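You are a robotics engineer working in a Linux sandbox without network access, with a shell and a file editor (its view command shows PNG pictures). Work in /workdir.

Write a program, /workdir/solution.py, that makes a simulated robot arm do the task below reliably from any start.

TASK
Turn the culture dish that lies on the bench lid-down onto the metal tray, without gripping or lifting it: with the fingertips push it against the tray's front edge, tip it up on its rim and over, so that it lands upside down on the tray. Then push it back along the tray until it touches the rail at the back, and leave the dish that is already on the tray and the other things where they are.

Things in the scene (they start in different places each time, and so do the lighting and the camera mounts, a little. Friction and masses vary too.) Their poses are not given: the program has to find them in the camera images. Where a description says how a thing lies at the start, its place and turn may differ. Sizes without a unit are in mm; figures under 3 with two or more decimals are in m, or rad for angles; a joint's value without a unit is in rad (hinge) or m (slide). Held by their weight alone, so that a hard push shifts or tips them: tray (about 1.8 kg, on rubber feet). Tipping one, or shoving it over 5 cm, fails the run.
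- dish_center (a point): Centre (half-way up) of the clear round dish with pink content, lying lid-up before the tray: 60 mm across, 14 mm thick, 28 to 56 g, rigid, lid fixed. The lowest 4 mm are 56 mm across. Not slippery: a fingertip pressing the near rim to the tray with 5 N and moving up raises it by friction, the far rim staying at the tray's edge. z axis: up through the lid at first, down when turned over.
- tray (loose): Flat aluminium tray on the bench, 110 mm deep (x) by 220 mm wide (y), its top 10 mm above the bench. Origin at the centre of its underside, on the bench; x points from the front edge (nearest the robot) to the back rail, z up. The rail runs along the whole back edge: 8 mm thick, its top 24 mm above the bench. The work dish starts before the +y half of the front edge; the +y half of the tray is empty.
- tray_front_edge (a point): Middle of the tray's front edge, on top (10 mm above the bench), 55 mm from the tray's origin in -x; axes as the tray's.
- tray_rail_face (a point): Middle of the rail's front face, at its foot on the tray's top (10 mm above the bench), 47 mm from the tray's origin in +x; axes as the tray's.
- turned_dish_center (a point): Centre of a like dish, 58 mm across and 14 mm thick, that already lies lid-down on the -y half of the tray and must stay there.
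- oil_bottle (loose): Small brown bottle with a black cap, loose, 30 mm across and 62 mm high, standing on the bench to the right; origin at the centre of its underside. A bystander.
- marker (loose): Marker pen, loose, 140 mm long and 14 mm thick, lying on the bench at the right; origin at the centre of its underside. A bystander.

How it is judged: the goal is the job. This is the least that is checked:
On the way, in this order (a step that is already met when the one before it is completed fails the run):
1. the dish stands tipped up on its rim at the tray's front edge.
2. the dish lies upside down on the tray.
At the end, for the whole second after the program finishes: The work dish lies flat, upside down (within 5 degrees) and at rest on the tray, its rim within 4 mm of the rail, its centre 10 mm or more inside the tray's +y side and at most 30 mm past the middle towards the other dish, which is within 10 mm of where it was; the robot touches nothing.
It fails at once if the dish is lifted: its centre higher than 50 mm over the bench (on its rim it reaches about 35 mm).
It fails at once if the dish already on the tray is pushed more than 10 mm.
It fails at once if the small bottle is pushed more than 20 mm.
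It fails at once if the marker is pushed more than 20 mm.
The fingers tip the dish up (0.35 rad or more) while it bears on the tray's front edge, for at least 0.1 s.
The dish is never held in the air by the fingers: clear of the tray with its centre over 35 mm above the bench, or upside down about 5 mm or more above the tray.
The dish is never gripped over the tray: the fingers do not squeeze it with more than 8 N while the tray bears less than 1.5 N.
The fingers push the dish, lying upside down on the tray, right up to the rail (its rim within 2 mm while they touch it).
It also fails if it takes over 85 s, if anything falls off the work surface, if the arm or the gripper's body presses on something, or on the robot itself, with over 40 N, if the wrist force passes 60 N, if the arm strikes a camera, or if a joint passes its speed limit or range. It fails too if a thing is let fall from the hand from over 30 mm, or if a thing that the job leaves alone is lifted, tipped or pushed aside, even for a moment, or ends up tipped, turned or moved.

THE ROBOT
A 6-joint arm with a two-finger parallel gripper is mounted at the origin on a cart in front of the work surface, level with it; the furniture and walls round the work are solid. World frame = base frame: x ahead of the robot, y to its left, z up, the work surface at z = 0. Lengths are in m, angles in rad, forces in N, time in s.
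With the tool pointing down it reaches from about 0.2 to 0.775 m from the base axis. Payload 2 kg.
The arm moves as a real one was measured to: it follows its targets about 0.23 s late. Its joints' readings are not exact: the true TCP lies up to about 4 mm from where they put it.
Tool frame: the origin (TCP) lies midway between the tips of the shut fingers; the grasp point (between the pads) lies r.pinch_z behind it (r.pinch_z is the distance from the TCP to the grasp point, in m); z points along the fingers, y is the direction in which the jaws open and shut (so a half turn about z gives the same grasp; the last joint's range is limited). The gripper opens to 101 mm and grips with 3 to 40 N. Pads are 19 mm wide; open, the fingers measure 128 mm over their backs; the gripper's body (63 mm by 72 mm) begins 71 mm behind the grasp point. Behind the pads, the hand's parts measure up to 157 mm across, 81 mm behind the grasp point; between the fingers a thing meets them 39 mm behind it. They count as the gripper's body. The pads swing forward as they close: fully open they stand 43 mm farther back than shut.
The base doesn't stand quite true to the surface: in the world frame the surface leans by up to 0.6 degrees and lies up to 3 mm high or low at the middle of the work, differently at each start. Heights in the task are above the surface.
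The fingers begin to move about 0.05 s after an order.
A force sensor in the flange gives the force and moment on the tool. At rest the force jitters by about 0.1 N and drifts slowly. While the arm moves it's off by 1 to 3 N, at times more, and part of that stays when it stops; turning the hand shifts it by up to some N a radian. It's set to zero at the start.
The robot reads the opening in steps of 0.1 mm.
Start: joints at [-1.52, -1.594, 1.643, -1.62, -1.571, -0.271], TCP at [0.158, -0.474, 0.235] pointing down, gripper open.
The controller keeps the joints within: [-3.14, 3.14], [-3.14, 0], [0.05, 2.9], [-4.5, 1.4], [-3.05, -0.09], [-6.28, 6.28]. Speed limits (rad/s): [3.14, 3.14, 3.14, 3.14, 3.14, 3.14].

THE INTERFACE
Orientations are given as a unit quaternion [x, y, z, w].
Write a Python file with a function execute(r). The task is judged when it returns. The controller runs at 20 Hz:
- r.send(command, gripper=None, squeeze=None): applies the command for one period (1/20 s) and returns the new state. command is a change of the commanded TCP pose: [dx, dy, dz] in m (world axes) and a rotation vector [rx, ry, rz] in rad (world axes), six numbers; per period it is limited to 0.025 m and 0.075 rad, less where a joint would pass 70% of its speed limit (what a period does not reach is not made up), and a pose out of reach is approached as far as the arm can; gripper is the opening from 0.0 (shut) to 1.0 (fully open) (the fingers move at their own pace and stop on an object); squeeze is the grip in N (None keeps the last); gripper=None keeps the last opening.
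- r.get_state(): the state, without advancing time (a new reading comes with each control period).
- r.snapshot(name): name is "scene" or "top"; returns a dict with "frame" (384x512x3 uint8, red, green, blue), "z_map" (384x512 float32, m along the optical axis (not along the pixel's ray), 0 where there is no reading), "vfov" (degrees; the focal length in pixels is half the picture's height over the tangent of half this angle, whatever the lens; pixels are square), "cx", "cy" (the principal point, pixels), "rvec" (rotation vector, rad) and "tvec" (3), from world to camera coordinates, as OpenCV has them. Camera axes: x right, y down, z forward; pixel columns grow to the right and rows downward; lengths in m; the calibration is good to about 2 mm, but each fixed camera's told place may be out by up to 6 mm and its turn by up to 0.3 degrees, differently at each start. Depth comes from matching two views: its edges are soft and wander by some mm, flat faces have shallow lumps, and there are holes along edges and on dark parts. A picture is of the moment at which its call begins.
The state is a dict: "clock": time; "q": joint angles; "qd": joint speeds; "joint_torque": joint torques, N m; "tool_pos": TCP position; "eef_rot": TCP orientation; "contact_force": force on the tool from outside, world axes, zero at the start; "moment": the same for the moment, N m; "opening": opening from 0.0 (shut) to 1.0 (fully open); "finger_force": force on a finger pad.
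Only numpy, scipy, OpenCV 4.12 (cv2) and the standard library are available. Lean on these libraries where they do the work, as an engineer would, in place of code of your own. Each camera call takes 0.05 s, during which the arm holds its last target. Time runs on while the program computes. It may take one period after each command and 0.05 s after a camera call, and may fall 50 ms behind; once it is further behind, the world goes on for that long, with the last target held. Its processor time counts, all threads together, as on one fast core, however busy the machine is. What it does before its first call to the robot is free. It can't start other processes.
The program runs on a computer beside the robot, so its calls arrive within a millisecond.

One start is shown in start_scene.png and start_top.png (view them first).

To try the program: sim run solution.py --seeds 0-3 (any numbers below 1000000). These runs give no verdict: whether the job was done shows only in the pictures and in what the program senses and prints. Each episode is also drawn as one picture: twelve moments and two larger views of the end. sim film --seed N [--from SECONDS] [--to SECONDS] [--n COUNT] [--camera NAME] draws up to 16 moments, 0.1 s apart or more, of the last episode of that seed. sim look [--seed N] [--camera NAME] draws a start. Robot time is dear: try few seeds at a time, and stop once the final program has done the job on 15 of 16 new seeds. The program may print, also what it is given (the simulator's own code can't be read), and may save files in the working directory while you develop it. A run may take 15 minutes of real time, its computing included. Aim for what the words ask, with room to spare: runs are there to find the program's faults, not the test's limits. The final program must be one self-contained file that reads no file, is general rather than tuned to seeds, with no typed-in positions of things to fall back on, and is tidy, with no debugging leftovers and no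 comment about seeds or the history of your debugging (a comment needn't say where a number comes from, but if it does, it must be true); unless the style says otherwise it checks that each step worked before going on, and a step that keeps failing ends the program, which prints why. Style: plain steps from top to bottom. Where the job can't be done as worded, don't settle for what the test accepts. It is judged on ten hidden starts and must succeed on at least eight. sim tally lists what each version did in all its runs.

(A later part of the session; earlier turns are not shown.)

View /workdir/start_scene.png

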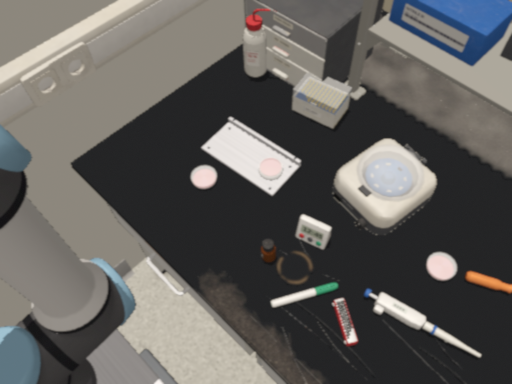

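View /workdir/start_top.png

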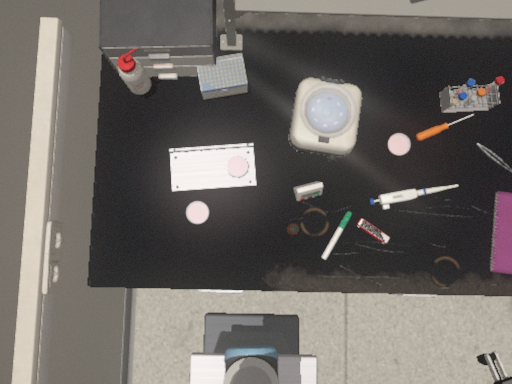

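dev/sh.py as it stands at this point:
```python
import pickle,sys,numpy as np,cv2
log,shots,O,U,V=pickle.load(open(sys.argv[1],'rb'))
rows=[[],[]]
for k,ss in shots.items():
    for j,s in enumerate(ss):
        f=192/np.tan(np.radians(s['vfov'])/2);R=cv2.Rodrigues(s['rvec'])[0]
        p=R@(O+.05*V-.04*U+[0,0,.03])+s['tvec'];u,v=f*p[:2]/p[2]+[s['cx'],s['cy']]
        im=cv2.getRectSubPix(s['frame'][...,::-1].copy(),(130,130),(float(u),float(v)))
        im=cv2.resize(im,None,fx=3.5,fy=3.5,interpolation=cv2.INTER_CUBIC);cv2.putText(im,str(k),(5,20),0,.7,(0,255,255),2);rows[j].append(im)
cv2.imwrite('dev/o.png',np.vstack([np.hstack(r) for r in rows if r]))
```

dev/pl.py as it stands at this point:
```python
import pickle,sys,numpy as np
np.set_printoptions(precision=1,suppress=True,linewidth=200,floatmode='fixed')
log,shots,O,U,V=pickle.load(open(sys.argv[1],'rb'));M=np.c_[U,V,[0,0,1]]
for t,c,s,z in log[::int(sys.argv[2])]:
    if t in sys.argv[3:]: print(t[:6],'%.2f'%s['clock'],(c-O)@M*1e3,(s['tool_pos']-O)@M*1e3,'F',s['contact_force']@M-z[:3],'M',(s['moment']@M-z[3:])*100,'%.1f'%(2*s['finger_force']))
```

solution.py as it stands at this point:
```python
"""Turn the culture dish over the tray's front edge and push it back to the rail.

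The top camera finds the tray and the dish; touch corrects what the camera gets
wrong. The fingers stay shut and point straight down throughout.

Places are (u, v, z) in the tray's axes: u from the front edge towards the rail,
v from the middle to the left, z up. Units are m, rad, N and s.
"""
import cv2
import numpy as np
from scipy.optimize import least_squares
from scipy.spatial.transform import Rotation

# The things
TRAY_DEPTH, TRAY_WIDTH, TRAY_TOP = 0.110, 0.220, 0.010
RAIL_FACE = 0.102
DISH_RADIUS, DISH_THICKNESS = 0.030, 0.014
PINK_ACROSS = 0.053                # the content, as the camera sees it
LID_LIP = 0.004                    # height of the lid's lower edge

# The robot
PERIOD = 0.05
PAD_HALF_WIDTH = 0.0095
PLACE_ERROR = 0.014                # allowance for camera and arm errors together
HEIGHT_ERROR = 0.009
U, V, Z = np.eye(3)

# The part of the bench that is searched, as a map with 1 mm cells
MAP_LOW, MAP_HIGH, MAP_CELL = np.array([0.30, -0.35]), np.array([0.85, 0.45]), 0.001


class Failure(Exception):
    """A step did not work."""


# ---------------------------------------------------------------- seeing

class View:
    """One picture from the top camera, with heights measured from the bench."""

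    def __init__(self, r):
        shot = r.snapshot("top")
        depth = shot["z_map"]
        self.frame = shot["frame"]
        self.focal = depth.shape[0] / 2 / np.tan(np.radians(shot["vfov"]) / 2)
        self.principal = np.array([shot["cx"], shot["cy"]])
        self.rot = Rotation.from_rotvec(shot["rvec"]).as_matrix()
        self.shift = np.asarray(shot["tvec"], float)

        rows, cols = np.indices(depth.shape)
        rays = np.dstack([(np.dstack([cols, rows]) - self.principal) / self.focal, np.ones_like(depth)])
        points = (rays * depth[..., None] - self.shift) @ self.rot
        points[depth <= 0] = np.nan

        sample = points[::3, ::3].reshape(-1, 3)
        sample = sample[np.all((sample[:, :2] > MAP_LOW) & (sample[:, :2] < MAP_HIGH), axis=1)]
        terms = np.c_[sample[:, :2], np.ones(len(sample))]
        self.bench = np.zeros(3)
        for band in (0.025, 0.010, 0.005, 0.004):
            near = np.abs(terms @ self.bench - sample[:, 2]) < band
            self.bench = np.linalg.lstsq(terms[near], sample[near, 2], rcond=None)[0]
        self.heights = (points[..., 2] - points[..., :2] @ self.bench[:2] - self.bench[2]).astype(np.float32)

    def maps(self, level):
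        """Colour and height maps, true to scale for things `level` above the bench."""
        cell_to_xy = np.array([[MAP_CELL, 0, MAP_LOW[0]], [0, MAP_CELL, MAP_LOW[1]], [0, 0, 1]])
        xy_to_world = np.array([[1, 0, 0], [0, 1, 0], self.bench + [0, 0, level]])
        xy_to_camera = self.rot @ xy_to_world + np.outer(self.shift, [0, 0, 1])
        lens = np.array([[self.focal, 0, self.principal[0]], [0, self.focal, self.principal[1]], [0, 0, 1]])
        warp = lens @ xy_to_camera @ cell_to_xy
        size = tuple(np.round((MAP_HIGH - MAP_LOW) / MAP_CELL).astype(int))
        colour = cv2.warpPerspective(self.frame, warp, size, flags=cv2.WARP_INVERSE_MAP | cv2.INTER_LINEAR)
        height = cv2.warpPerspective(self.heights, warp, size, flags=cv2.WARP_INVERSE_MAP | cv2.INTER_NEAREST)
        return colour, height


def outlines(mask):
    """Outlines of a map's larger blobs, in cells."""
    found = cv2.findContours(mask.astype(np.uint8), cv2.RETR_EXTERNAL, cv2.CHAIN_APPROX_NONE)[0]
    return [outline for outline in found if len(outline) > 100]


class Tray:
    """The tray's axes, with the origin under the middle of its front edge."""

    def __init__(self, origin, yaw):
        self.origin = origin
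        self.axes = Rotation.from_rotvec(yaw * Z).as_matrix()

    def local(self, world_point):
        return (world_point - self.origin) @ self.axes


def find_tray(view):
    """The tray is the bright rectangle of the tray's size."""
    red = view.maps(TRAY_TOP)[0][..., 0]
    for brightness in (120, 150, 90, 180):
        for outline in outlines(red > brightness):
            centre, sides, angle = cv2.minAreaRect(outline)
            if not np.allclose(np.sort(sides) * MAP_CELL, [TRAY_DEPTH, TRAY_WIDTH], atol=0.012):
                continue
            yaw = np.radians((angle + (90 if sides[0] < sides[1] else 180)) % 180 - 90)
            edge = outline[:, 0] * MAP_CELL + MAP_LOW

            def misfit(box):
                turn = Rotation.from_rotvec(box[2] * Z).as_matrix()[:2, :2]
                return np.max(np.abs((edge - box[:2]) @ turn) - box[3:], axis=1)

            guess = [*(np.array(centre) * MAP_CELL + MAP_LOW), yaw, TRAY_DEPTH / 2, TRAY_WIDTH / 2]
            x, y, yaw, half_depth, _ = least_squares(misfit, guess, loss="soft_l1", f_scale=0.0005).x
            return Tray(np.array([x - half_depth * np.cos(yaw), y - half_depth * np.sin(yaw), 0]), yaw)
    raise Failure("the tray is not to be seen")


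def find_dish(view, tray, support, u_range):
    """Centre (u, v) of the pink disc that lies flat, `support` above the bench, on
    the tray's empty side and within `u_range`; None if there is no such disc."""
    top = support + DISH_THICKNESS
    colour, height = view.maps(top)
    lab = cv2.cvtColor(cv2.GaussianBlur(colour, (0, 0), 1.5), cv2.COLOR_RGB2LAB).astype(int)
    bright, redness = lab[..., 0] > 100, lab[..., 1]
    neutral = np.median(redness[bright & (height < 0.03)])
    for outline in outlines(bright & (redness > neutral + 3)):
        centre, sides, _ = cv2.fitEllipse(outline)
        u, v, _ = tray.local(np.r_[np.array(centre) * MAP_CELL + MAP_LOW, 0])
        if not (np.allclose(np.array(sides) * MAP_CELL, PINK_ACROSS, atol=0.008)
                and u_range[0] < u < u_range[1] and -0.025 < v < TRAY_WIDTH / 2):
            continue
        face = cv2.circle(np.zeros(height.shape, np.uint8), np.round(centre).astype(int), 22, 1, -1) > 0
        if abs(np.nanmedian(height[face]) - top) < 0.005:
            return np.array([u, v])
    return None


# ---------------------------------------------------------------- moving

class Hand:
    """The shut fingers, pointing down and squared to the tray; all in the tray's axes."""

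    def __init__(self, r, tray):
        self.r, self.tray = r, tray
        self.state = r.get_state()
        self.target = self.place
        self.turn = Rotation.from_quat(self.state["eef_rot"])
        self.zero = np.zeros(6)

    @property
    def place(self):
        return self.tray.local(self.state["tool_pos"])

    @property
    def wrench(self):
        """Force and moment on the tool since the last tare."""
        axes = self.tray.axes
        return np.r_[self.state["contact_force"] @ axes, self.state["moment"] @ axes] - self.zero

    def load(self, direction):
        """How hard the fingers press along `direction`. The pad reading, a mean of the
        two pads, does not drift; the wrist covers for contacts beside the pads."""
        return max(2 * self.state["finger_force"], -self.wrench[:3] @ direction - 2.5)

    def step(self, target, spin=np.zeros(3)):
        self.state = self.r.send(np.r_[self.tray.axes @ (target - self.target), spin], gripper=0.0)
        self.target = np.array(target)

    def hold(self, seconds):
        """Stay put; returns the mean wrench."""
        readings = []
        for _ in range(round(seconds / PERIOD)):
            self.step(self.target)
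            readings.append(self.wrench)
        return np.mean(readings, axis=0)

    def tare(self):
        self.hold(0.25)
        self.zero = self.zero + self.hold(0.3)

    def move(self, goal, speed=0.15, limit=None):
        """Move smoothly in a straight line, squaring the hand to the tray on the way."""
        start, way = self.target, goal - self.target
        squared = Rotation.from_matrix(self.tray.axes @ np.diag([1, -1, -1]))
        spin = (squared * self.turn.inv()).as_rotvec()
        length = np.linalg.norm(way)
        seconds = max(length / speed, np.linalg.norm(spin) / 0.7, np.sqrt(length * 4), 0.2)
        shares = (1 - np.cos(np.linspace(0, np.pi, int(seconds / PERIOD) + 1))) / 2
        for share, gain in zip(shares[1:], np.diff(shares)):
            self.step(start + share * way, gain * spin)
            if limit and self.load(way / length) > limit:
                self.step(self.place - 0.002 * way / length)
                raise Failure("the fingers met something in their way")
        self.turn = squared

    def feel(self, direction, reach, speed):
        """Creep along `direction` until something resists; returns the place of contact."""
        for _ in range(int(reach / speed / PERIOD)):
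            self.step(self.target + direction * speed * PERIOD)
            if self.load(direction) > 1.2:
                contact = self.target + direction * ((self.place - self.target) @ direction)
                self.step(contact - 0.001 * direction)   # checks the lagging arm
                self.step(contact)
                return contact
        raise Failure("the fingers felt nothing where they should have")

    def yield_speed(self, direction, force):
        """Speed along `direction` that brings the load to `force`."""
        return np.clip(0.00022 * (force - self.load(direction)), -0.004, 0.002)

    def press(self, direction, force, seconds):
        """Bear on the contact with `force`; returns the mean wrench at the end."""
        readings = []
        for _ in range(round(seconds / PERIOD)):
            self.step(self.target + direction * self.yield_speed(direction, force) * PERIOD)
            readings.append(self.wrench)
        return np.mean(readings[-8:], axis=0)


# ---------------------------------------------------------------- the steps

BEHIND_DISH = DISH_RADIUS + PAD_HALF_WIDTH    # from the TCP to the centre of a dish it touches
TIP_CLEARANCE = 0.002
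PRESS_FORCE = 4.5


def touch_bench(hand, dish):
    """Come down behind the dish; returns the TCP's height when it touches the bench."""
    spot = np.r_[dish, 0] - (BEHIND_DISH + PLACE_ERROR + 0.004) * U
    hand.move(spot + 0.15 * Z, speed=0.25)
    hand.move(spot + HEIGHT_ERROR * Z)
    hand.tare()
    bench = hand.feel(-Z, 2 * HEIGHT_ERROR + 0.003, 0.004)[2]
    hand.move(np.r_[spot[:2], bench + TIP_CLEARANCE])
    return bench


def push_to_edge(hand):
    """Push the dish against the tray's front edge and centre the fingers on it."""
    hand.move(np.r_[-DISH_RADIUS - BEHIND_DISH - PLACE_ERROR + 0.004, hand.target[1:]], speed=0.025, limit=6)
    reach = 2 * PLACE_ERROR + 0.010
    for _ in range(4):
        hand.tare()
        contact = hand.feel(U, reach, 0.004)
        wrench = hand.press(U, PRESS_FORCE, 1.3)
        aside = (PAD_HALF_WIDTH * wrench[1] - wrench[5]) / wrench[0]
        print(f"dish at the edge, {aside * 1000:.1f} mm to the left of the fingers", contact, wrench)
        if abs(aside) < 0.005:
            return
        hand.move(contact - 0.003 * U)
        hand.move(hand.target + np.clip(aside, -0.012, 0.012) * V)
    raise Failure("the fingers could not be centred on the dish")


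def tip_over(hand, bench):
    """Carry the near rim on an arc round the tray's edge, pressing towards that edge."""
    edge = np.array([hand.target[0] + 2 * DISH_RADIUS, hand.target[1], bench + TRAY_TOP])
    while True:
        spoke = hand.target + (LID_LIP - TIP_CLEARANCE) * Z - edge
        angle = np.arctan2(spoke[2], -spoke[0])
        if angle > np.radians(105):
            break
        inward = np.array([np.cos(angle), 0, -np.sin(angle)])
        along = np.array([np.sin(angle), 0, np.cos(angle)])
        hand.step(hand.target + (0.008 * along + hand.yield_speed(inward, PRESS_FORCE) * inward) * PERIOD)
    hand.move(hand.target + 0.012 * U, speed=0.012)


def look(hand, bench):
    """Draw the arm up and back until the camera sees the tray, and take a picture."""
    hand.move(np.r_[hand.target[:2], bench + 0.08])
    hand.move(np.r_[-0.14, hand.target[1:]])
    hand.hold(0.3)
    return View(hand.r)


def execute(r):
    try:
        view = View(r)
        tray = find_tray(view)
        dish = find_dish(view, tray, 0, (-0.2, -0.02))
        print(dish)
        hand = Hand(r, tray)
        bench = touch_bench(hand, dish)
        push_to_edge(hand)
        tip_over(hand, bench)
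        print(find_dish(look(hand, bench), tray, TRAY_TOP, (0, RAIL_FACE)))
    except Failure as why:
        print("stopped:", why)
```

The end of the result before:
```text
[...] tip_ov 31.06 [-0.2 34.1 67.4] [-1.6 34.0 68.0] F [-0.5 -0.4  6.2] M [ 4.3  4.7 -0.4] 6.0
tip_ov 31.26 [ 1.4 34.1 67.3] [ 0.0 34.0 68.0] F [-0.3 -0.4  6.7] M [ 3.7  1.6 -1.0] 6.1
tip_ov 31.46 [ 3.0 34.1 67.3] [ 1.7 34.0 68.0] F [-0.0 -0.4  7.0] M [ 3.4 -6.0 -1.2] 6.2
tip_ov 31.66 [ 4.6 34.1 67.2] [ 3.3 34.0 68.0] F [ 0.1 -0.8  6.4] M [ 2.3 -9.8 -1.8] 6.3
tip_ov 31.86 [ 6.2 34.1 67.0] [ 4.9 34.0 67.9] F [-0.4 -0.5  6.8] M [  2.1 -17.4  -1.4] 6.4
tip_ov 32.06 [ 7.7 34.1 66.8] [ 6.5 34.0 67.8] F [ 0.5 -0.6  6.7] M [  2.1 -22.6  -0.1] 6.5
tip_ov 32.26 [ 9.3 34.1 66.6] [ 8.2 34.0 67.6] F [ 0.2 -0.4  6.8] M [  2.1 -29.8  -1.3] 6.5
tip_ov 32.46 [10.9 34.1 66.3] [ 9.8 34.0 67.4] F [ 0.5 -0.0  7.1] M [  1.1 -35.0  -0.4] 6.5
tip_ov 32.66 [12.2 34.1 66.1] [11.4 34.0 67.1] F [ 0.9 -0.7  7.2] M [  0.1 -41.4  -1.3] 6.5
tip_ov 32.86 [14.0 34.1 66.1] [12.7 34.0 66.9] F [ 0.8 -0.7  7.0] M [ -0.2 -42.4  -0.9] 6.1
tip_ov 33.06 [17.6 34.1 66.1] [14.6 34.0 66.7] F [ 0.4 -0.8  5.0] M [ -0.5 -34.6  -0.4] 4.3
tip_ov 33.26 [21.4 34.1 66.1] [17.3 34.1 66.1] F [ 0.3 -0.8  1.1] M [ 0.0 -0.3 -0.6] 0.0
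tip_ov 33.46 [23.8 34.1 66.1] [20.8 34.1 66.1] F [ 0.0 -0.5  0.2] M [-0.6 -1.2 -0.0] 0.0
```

```bash
cd /workdir; python3 dev/sh.py dev/log_625_133.pkl; sim film --seed 1 --from 26 --to 36 --camera top --n 12
```

View /workdir/dev/o.png

View /workdir/pics/film_7_1.png

```text
picture: /workdir/pics/part_0_1.png
```

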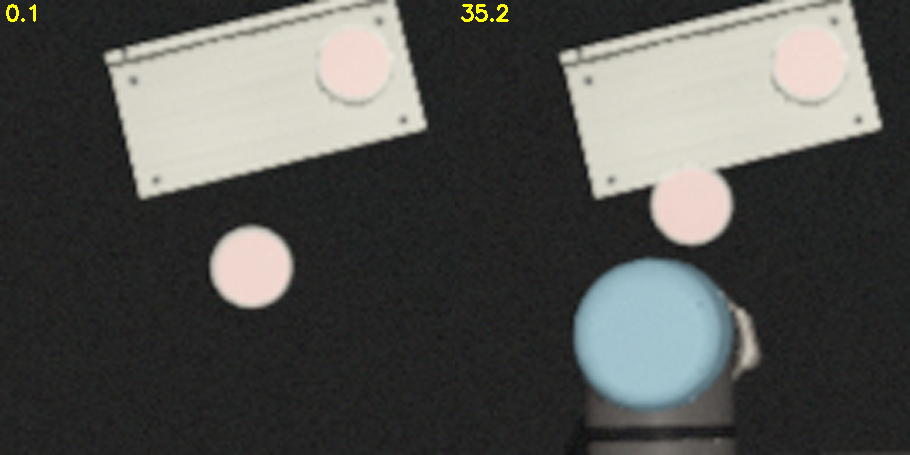

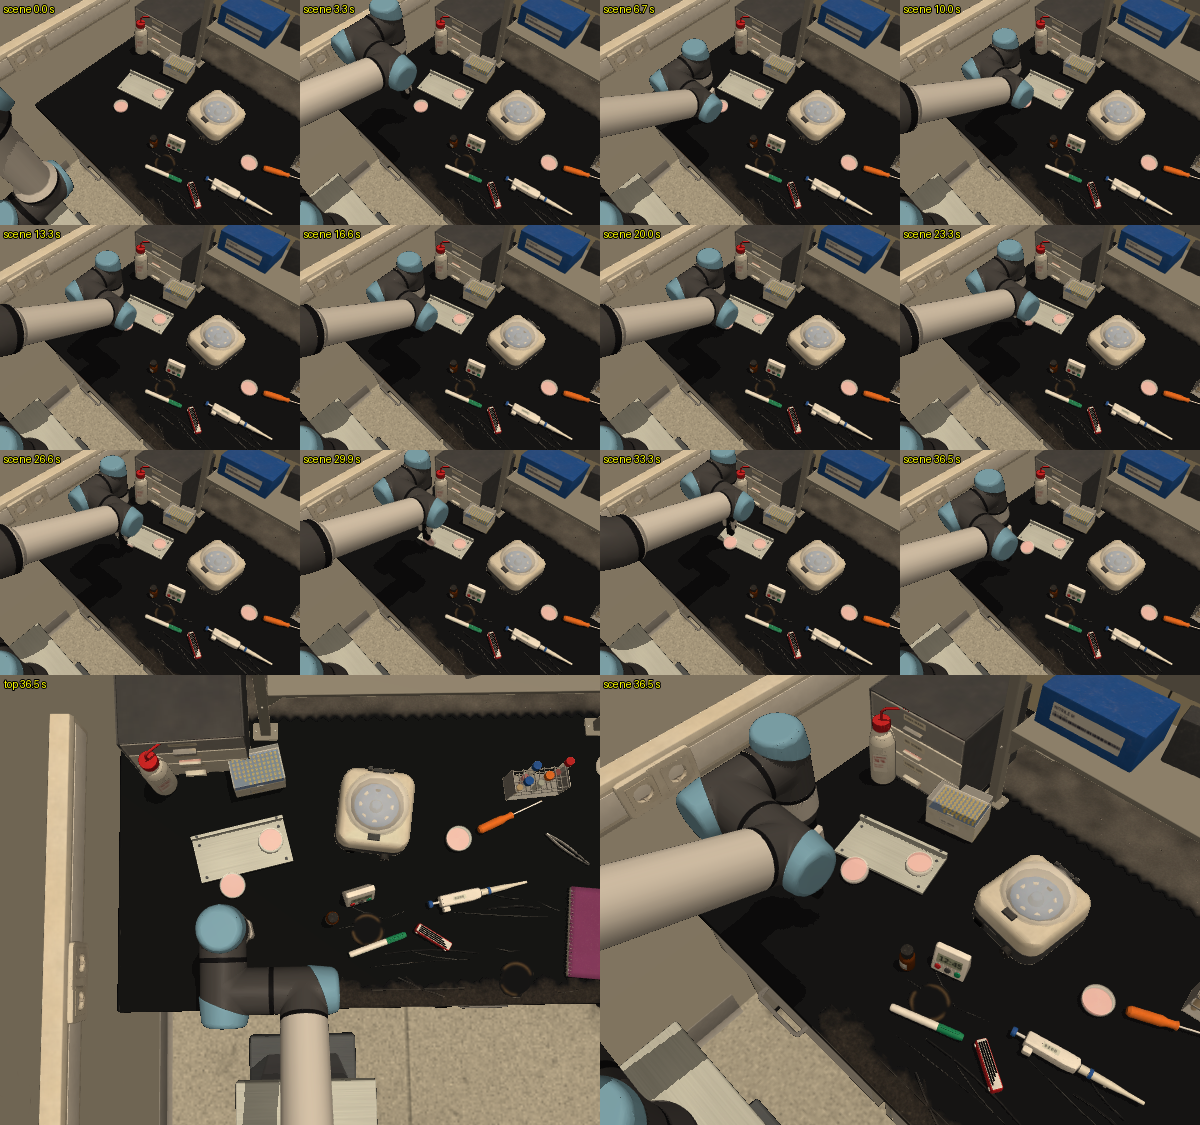

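```bash
cd /workdir; sim film --seed 1 --from 31.6 --to 34.6 --camera scene --n 16; python3 -c "
import cv2;print(cv2.imread('pics/part_1_1.png').shape)"
```

View /workdir/pics/part_1_1.png

```text
picture: /workdir/pics/part_1_1.png
(900, 1200, 3)
```

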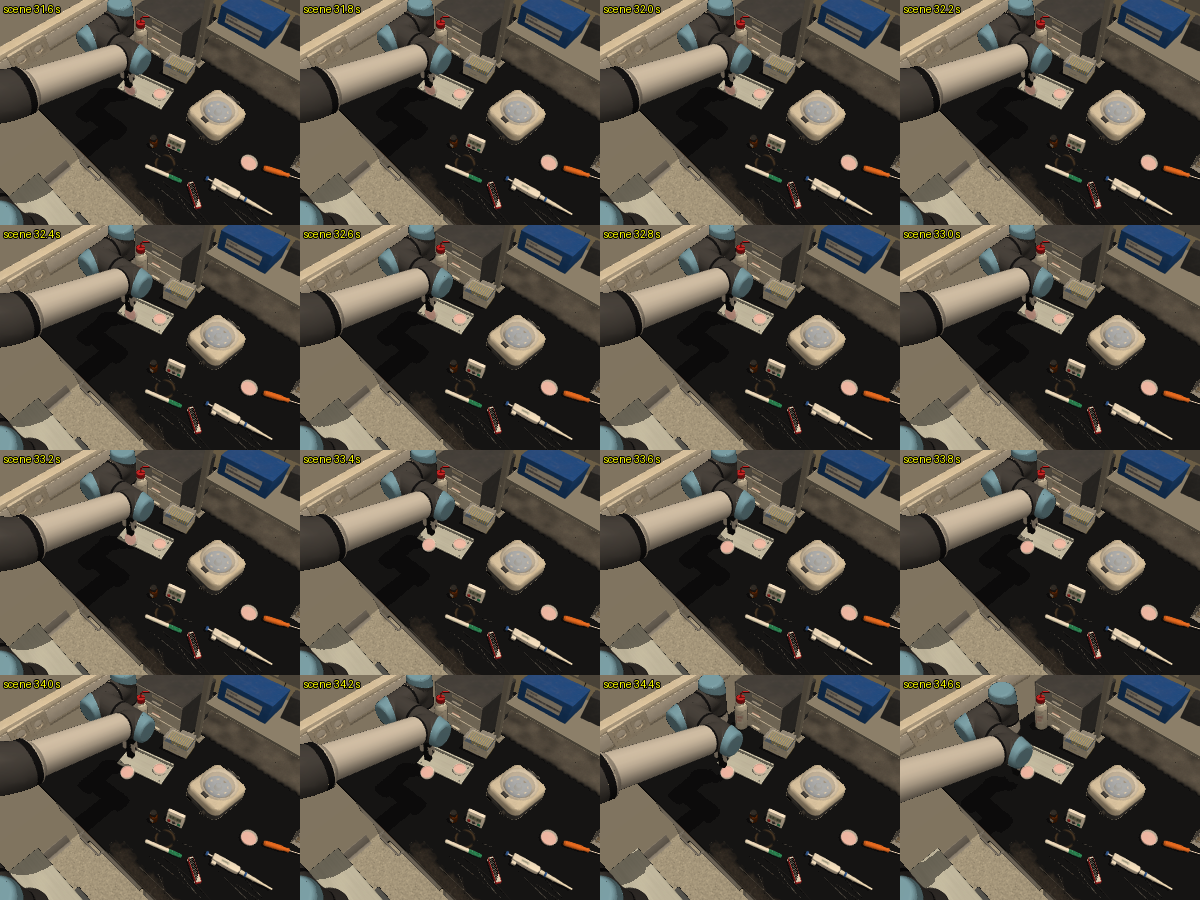

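```bash
cd /workdir; cat solution.py > dev/e3.py; cat >> dev/e3.py <<'E'
def execute(r):
    view=View(r); tray=find_tray(view); h=Hand(r,tray)
    spot=np.array([-.05,-.03,0]); h.move(spot+.15*Z,speed=.25); h.move(spot+.015*Z); a0=0
    for deg in (0,8,16,25,35,45,-15):
        a=np.radians(deg); n=int(abs(a-a0)/.015)+1
        for i in range(n): h.step(h.target,-(a-a0)/n*tray.axes[:,1])
        a0=a; h.move(spot+Z*(.005+.008*abs(np.sin(a)))); h.tare()
        c=h.feel(-Z,.02,.002); w=h.press(-Z,3,1.0)
        print(deg,np.round(h.place*1e3,2),np.round(w,3),h.state['finger_force'],np.round(h.state['q'],2))
        h.move(spot+.015*Z)
E
sim run dev/e3.py --seeds 1
```

```text
seed 1: ran (43.35 s)
  peaks (forces smoothed over 0.04 s; joint_speed as a share of its limit): {'wrist_N': 4.2, 'joint_speed': 0.3}
  printed:
    0 [-4.998e+01 -3.001e+01 -2.000e-02] [-1.482e+00  2.150e-01  3.657e+00  1.050e-01  5.610e-01 -1.000e-03] 1.6312053615547484 [-0.07 -1.2   1.81 -2.18 -1.57 -0.3 ]
    8 [-49.94 -30.03   1.34] [-1.527  0.173  3.097  0.086  0.407  0.004] 1.614095909972093 [-0.1  -1.27  1.96 -2.4  -1.53 -0.32]
    16 [-49.91 -30.02   2.73] [-1.554  0.23   2.738  0.079  0.228  0.015] 1.4483341947197914 [-0.13 -1.32  2.1  -2.62 -1.48 -0.34]
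    25 [-49.9  -30.02   4.17] [-1.349  0.409  3.103  0.062  0.095  0.038] 1.383099490776658 [-0.17 -1.34  2.25 -2.89 -1.41 -0.36]
    35 [-49.9  -30.01   5.51] [-1.402  0.123  2.296  0.064 -0.029  0.033] 1.3100463151931763 [-0.22 -1.3   2.4  -3.23 -1.32 -0.37]
    45 [-49.91 -30.01   6.46] [-1.915  0.322  2.642  0.037 -0.189  0.037] 1.2458993308246136 [-0.27 -1.18  2.51 -3.62 -1.23 -0.37]
    -15 [-49.96 -30.01   1.72] [-0.654  0.353  2.87   0.058  0.386 -0.011] 1.3909739535301924 [-0.03 -1.03  1.51 -1.79 -1.64 -0.25]
seed 1 drawn, picture: /workdir/pics/film_8_1.png
1 run
```

```bash
cd /workdir; python3 - <<'E'
import cv2,numpy as np
im=cv2.imread('pics/part_1_1.png')
t=[cv2.resize(im[i//4*225+55:i//4*225+115,i%4*300+100:i%4*300+160],None,fx=6,fy=6,interpolation=cv2.INTER_CUBIC) for i in (0,4,6,7,8,9,10,11)]
e=cv2.imread('pics/film_7_1.png')
t+= [cv2.resize(e[820:910,830:920],None,fx=4,fy=4,interpolation=cv2.INTER_CUBIC),cv2.resize(e[810:900,200:290],None,fx=4,fy=4,interpolation=cv2.INTER_CUBIC)]
cv2.imwrite('dev/o.png',np.vstack([np.hstack(t[:5]),np.hstack(t[5:])]))
E
```

View /workdir/dev/o.png

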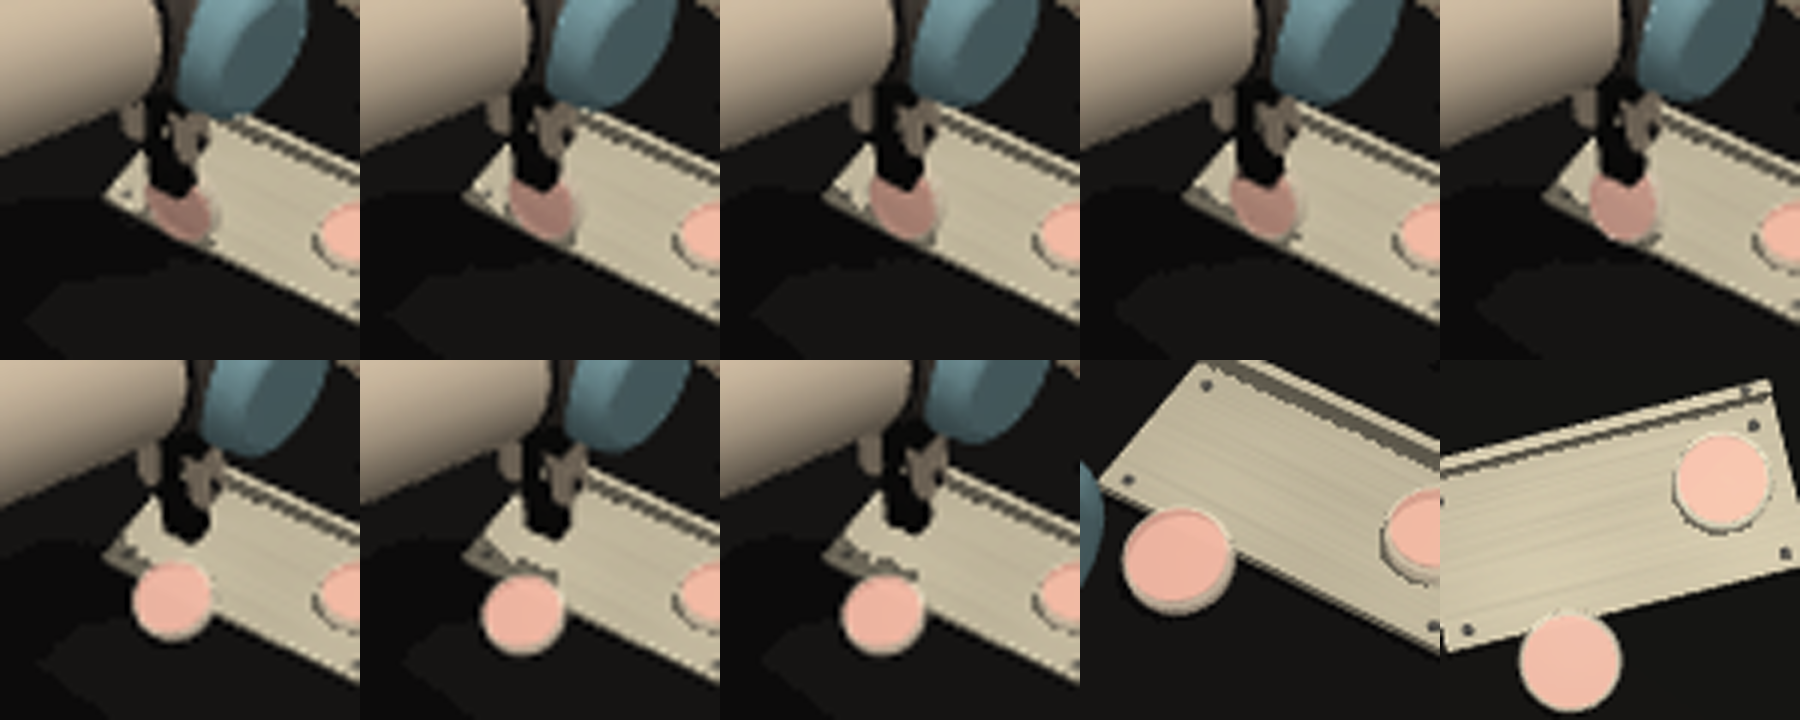

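```bash
cd /workdir; python3 - <<'E'
s=open('solution.py').read()
s=s.replace('''        self.target = self.place
''','''        self.lean = 0.0
        self.target = self.place
''')
s=s.replace('''        return self.tray.local(self.state["tool_pos"])
''','''        across_pads = Rotation.from_quat(self.state["eef_rot"]).apply(U)
        return self.tray.local(self.state["tool_pos"] + PAD_HALF_WIDTH * across_pads)
''')
s=s.replace('''    def step(self, target, spin=np.zeros(3)):
        self.state = self.r.send(np.r_[self.tray.axes @ (target - self.target), spin], gripper=0.0)
        self.target = np.array(target)
''','''    def attitude(self, lean):
        """Squared to the tray, with the wrist leant back by `lean` from upright."""
        return Rotation.from_matrix(self.tray.axes) * Rotation.from_euler("xy", [np.pi, -lean])

    def step(self, target, turn=None):
        turn = self.turn if turn is None else turn
        shift = self.tray.axes @ (target - self.target) - PAD_HALF_WIDTH * (turn.apply(U) - self.turn.apply(U))
        self.state = self.r.send(np.r_[shift, (turn * self.turn.inv()).as_rotvec()], gripper=0.0)
        self.target, self.turn = np.array(target), turn
''').replace("        self.lean = 0.0\n","")
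a=s.index("    def move(");b=s.index("    def feel(")
s=s[:a]+'''    def move(self, goal, speed=0.15, lean=None, limit=None):
        """Move smoothly in a straight line, turning to `lean` on the way if it is given."""
        start, way, first_turn = self.target, goal - self.target, self.turn
        spin = np.zeros(3) if lean is None else (self.attitude(lean) * first_turn.inv()).as_rotvec()
        length = np.linalg.norm(way)
        seconds = max(length / speed, np.linalg.norm(spin) / 0.6, np.sqrt(length * 4), 0.2)
        for share in (1 - np.cos(np.linspace(0, np.pi, int(seconds / PERIOD) + 1)[1:])) / 2:
            self.step(start + share * way, Rotation.from_rotvec(share * spin) * first_turn)
            if limit and self.load(way / length) > limit:
                self.step(self.place - 0.002 * way / length)
                raise Failure("the fingers met something in their way")

'''+s[b:]
s=s.replace("BEHIND_DISH = DISH_RADIUS + PAD_HALF_WIDTH    # from the TCP to the centre of a dish it touches\n","")
s=s.replace("BEHIND_DISH","DISH_RADIUS").replace("speed=0.25)","speed=0.25, lean=0)").replace("PAD_HALF_WIDTH = 0.0095","PAD_HALF_WIDTH = 0.009")
a=s.index("def tip_over");b=s.index("def look")
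s=s[:a]+'''def tip_over(hand, bench):
    """Carry the near rim on an arc round the tray's edge, pressing towards that edge."""
    edge = np.array([hand.target[0] + 2 * DISH_RADIUS, hand.target[1], bench + TRAY_TOP])
    marks=[30,50,70,80,88]
    while True:
        spoke = hand.target - edge
        angle = np.arctan2(spoke[2], -spoke[0])
        if marks and np.degrees(angle)>marks[0]: marks.pop(0); hand.r.snapshot('scene')
        if angle > np.radians(94):
            break
        inward = np.array([np.cos(angle), 0, -np.sin(angle)])
        along = np.array([np.sin(angle), 0, np.cos(angle)])
        force = np.interp(np.degrees(angle), [45, 80], [PRESS_FORCE, 1.5])
        lean = np.radians(np.interp(np.degrees(angle), [10, 70], [0, 40]))
        hand.step(hand.target + (0.008 * along + hand.yield_speed(inward, force) * inward) * PERIOD, hand.attitude(lean))
    for i in range(12):
        hand.step(hand.target+.001*U); hand.step(hand.target+.001*U)
        hand.r.snapshot('scene')


'''+s[b:]
s=s.replace("hand.move(np.r_[-0.14, hand.target[1:]])","hand.move(np.r_[-0.13, hand.target[1:]], lean=0)")
open('solution.py','w').write(s)
w=open('dev/wrap.txt').read()
w=w.replace("h.tray.origin+h.tray.axes@h.target+np.array(c[:3]),st","h.tray.origin+h.tray.axes@h.target,dict(st,tool_pos=st['tool_pos']+PAD_HALF_WIDTH*Rotation.from_quat(st['eef_rot']).apply(U))").replace("'%.1f'","'%.2f'")
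open('dev/wrap.txt','w').write(w)
E
cat > dev/sh.py <<'E'
import pickle,sys,numpy as np,cv2
log,shots,O,U,V=pickle.load(open(sys.argv[1],'rb'))
t=[]
for k,(s,) in shots.items():
        f=192/np.tan(np.radians(s['vfov'])/2);R=cv2.Rodrigues(s['rvec'])[0]
        p=R@(O+.05*V+.0*U+[0,0,.03])+s['tvec'];u,v=f*p[:2]/p[2]+[s['cx'],s['cy']]
        im=cv2.getRectSubPix(s['frame'][...,::-1].copy(),(80,80),(float(u),float(v)))
        im=cv2.resize(im,None,fx=4,fy=4,interpolation=cv2.INTER_CUBIC);cv2.putText(im,str(k),(5,20),0,.7,(0,255,255),2);t.append(im)
while len(t)%5: t.append(t[0]*0)
cv2.imwrite('dev/o.png',np.vstack([np.hstack(t[i:i+5]) for i in range(0,len(t),5)]))
E
cat solution.py dev/wrap.txt > dev/run.py; sim run dev/run.py --seeds 1;  python3 dev/pl.py dev/log_625_133.pkl 5 tip_over;python3 dev/sh.py dev/log_625_133.pkl
```

View /workdir/dev/o.png

```text
seed 1: ran (36.79 s, 0.69 s of it while the program computed)
  peaks (forces smoothed over 0.04 s; joint_speed as a share of its limit): {'wrist_N': 9.47, 'joint_speed': 0.46}
  printed:
    [-0.07169129  0.04080093]
    dish at the edge, -7.9 mm to the left of the fingers [-0.05521556  0.04080093  0.00290725] [-3.52152284e+00  1.69500245e-01  1.94521197e+00 -2.69108960e-03
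      1.19114646e+00 -2.64312770e-02]
    dish at the edge, 3.7 mm to the left of the fingers [-0.05500563  0.0328621   0.00290725] [-3.72206112  0.13591202  2.74463923  0.052637    1.24409182  0.01504997]
    [0.02966025 0.03775819]
    /workdir/dev/log_625_133.pkl
seed 1 drawn, picture: /workdir/pics/film_9_1.png
1 run
tip_ov 18.94 [-54.6  32.9   4.1] [-54.9  32.9   3.0] F [-2.7 -0.3 -0.1] M [ 1.0 87.9  0.8] 2.6
tip_ov 19.19 [-54.7  32.9   6.1] [-54.9  32.9   4.6] F [-1.9 -0.2 -0.4] M [ 4.5 69.3 -0.4] 2.1
tip_ov 19.44 [-54.6  32.9   8.1] [-54.9  32.9   6.6] F [-1.2 -0.2 -0.7] M [ 4.1 59.7  1.0] 1.8
tip_ov 19.69 [-54.6  32.9  10.1] [-54.9  32.9   8.6] F [-1.8 -0.4 -0.1] M [ 4.9 56.5  2.1] 1.7
tip_ov 19.94 [-54.4  32.9  12.1] [-54.8  32.9  10.6] F [-1.5 -0.2 -0.7] M [ 3.6 58.0  1.9] 1.7
tip_ov 20.19 [-54.2  32.9  14.1] [-54.6  32.9  12.6] F [-1.7  0.2 -0.5] M [ 4.1 58.1  0.5] 1.7
tip_ov 20.44 [-53.9  32.9  16.1] [-54.4  32.9  14.6] F [-1.0  0.2 -0.8] M [ 4.8 60.2  0.5] 1.8
tip_ov 20.69 [-53.6  32.9  18.1] [-54.1  32.9  16.5] F [-1.7 -0.6 -0.1] M [ 2.4 63.0  1.2] 1.8
tip_ov 20.94 [-53.1  32.9  20.0] [-53.7  32.9  18.5] F [-1.7 -0.2 -0.5] M [ 4.4 63.1  2.1] 1.9
tip_ov 21.19 [-52.7  32.9  22.0] [-53.2  32.9  20.5] F [-1.5 -0.1 -0.3] M [ 5.5 68.3  1.6] 2.0
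tip_ov 21.44 [-52.1  32.9  23.9] [-52.8  32.9  22.4] F [-1.9 -0.3  0.1] M [ 4.5 67.0  1.2] 2.0
tip_ov 21.69 [-51.5  32.9  25.8] [-52.2  32.9  24.4] F [-1.7  0.3  0.6] M [ 4.5 69.5  1.1] 1.9
tip_ov 21.94 [-50.9  32.9  27.7] [-51.5  32.9  26.3] F [-1.8 -0.2  0.1] M [ 3.8 70.8  2.1] 1.8
tip_ov 22.19 [-50.1  32.9  29.6] [-50.8  32.9  28.2] F [-1.5  0.2  0.2] M [ 4.5 72.7  1.0] 1.8
tip_ov 22.44 [-49.3  32.9  31.4] [-50.1  32.9  30.0] F [-1.3 -0.2  0.8] M [ 3.5 74.6  1.5] 1.8
tip_ov 22.69 [-48.5  32.9  33.2] [-49.2  32.9  31.9] F [-1.6 -0.5  1.2] M [ 4.6 76.8  1.1] 1.8
tip_ov 22.94 [-47.5  32.9  35.0] [-48.3  32.9  33.6] F [-1.5  0.5  1.2] M [ 3.8 78.6  1.6] 1.8
tip_ov 23.19 [-46.5  32.9  36.7] [-47.4  32.9  35.4] F [-1.6 -0.0  0.9] M [ 3.4 81.0  3.7] 1.8
tip_ov 23.44 [-45.5  32.9  38.5] [-46.3  32.9  37.2] F [-2.0 -0.1  0.7] M [ 3.4 85.5  2.0] 1.9
tip_ov 23.74 [-44.4  32.9  40.1] [-45.1  32.9  39.2] F [-2.3 -0.3  1.0] M [ 2.5 86.4  2.5] 1.9
tip_ov 23.99 [-43.2  32.9  41.8] [-44.1  32.9  40.6] F [-1.7  0.7  1.3] M [ 3.6 90.9  2.3] 2.0
tip_ov 24.24 [-42.0  32.9  43.4] [-43.0  32.9  42.2] F [-2.5 -0.3  1.7] M [ 1.3 93.0  2.1] 2.0
tip_ov 24.49 [-40.8  32.9  44.9] [-41.7  32.9  43.8] F [-1.2  0.0  1.0] M [-0.8 82.8  1.2] 1.3
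tip_ov 24.74 [-39.4  32.9  46.4] [-40.4  32.9  45.3] F [-1.6  0.0  1.4] M [-2.2 91.3 -0.3] 1.6
tip_ov 24.99 [-38.0  32.9  47.9] [-39.0  32.9  46.8] F [-2.2 -0.3  1.4] M [ -2.5 100.0  -0.1] 2.0
tip_ov 25.24 [-36.6  32.9  49.3] [-37.6  32.9  48.3] F [-3.0 -0.3  2.8] M [ -3.1 107.1   0.2] 2.6
tip_ov 25.49 [-35.2  32.9  50.7] [-36.2  32.9  49.7] F [-3.5 -0.3  2.5] M [ -1.8 113.7   0.9] 3.3
tip_ov 25.74 [-33.7  32.9  52.0] [-34.7  32.8  51.2] F [-3.9 -0.6  3.3] M [ -1.9 119.7  -0.2] 3.9
tip_ov 25.99 [-32.2  32.9  53.4] [-33.2  32.8  52.6] F [-4.5 -0.3  4.3] M [ -2.3 121.4   0.1] 4.3
tip_ov 26.29 [-30.7  32.9  54.7] [-31.4  32.8  54.2] F [-4.3 -0.2  4.1] M [ -2.7 118.4   1.1] 4.5
tip_ov 26.54 [-29.2  32.9  56.0] [-30.1  32.8  55.3] F [-4.7 -0.2  4.0] M [ -1.7 112.7  -1.0] 4.5
tip_ov 26.79 [-27.6  32.9  57.2] [-28.6  32.8  56.6] F [-4.6 -0.1  4.9] M [ -2.2 109.4  -0.9] 4.5
tip_ov 27.04 [-26.0  32.9  58.4] [-27.0  32.8  57.8] F [-4.4  0.2  5.1] M [ -3.6 105.3   1.0] 4.5
tip_ov 27.29 [-24.4  32.9  59.5] [-25.3  32.8  59.0] F [-4.2 -0.0  4.5] M [-3.8 99.5  0.9] 4.5
tip_ov 27.54 [-22.7  32.9  60.6] [-23.6  32.8  60.2] F [-3.7 -0.3  5.0] M [-3.9 93.5 -1.0] 4.4
tip_ov 27.79 [-21.0  32.9  61.6] [-21.9  32.8  61.3] F [-4.4 -0.2  5.6] M [-3.8 88.0  0.1] 4.4
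tip_ov 28.04 [-19.2  32.9  62.6] [-20.2  32.8  62.3] F [-3.8 -0.1  5.0] M [-3.7 84.9  0.5] 4.3
tip_ov 28.29 [-17.4  32.9  63.5] [-18.4  32.8  63.3] F [-3.7 -0.8  5.2] M [-4.2 79.7  0.1] 4.2
tip_ov 28.54 [-15.6  32.9  64.4] [-16.6  32.8  64.2] F [-4.0 -1.1  5.3] M [-4.4 74.3 -2.3] 4.0
tip_ov 28.84 [-13.8  32.9  65.2] [-14.4  32.8  65.2] F [-3.8 -0.2  5.2] M [-5.1 71.0  0.1] 3.9
tip_ov 29.09 [-11.9  32.9  65.9] [-12.9  32.9  65.9] F [-3.5 -0.2  4.8] M [-5.3 70.0 -1.4] 3.7
tip_ov 29.34 [-10.0  32.9  66.6] [-11.1  32.8  66.6] F [-3.9 -0.2  4.5] M [-3.6 68.6 -0.9] 3.3
tip_ov 29.59 [-8.1 32.9 67.1] [-9.2 32.8 67.2] F [-2.8 -0.4  4.5] M [-5.4 69.9 -0.4] 2.9
tip_ov 29.84 [-6.2 32.9 67.7] [-7.3 32.8 67.7] F [-3.3 -0.6  4.4] M [-4.4 67.6 -1.3] 2.8
tip_ov 30.14 [-4.2 32.9 68.1] [-5.0 32.8 68.3] F [-3.3 -0.1  4.4] M [-4.1 65.0  0.4] 2.7
tip_ov 30.39 [-2.3 32.9 68.5] [-3.3 32.8 68.7] F [-3.0  0.4  4.3] M [-3.0 62.3  0.2] 2.7
tip_ov 30.64 [-0.3 32.9 68.8] [-1.4 32.8 69.0] F [-3.0  0.1  4.7] M [-3.8 59.3  0.9] 2.7
tip_ov 30.89 [ 1.7 32.9 69.0] [ 0.6 32.8 69.4] F [-2.8  0.1  5.1] M [-4.8 56.2  0.1] 2.7
tip_ov 31.19 [ 3.7 32.9 69.2] [ 3.0 32.8 69.7] F [-2.6 -0.1  4.6] M [-3.5 48.4  1.1] 2.8
tip_ov 31.44 [ 5.7 32.9 69.3] [ 4.7 32.8 69.8] F [-2.8 -0.3  5.4] M [-3.1 44.0 -0.4] 2.9
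tip_ov 31.69 [ 7.7 32.9 69.4] [ 6.7 32.8 69.9] F [-3.2 -0.1  4.8] M [-3.3 37.7  0.7] 2.9
tip_ov 31.94 [ 9.7 32.9 69.3] [ 8.7 32.8 70.0] F [-2.8  0.2  5.0] M [-6.6 31.5  0.9] 3.0
tip_ov 32.29 [14.7 32.9 69.3] [12.8 32.8 70.0] F [-2.3 -0.4  5.2] M [-4.8 34.6 -0.2] 2.5
tip_ov 32.69 [19.7 32.9 69.3] [17.8 32.9 69.4] F [-2.7 -0.4  1.6] M [ -6.1 110.6  -0.1] 0.0
tip_ov 33.04 [24.7 32.9 69.3] [22.4 32.9 69.3] F [-2.9 -0.1  1.6] M [ -5.3 111.4  -1.3] 0.0
tip_ov 33.44 [29.7 32.9 69.3] [27.8 32.9 69.3] F [-2.3 -0.0  1.4] M [ -5.1 110.0  -1.3] 0.0
```

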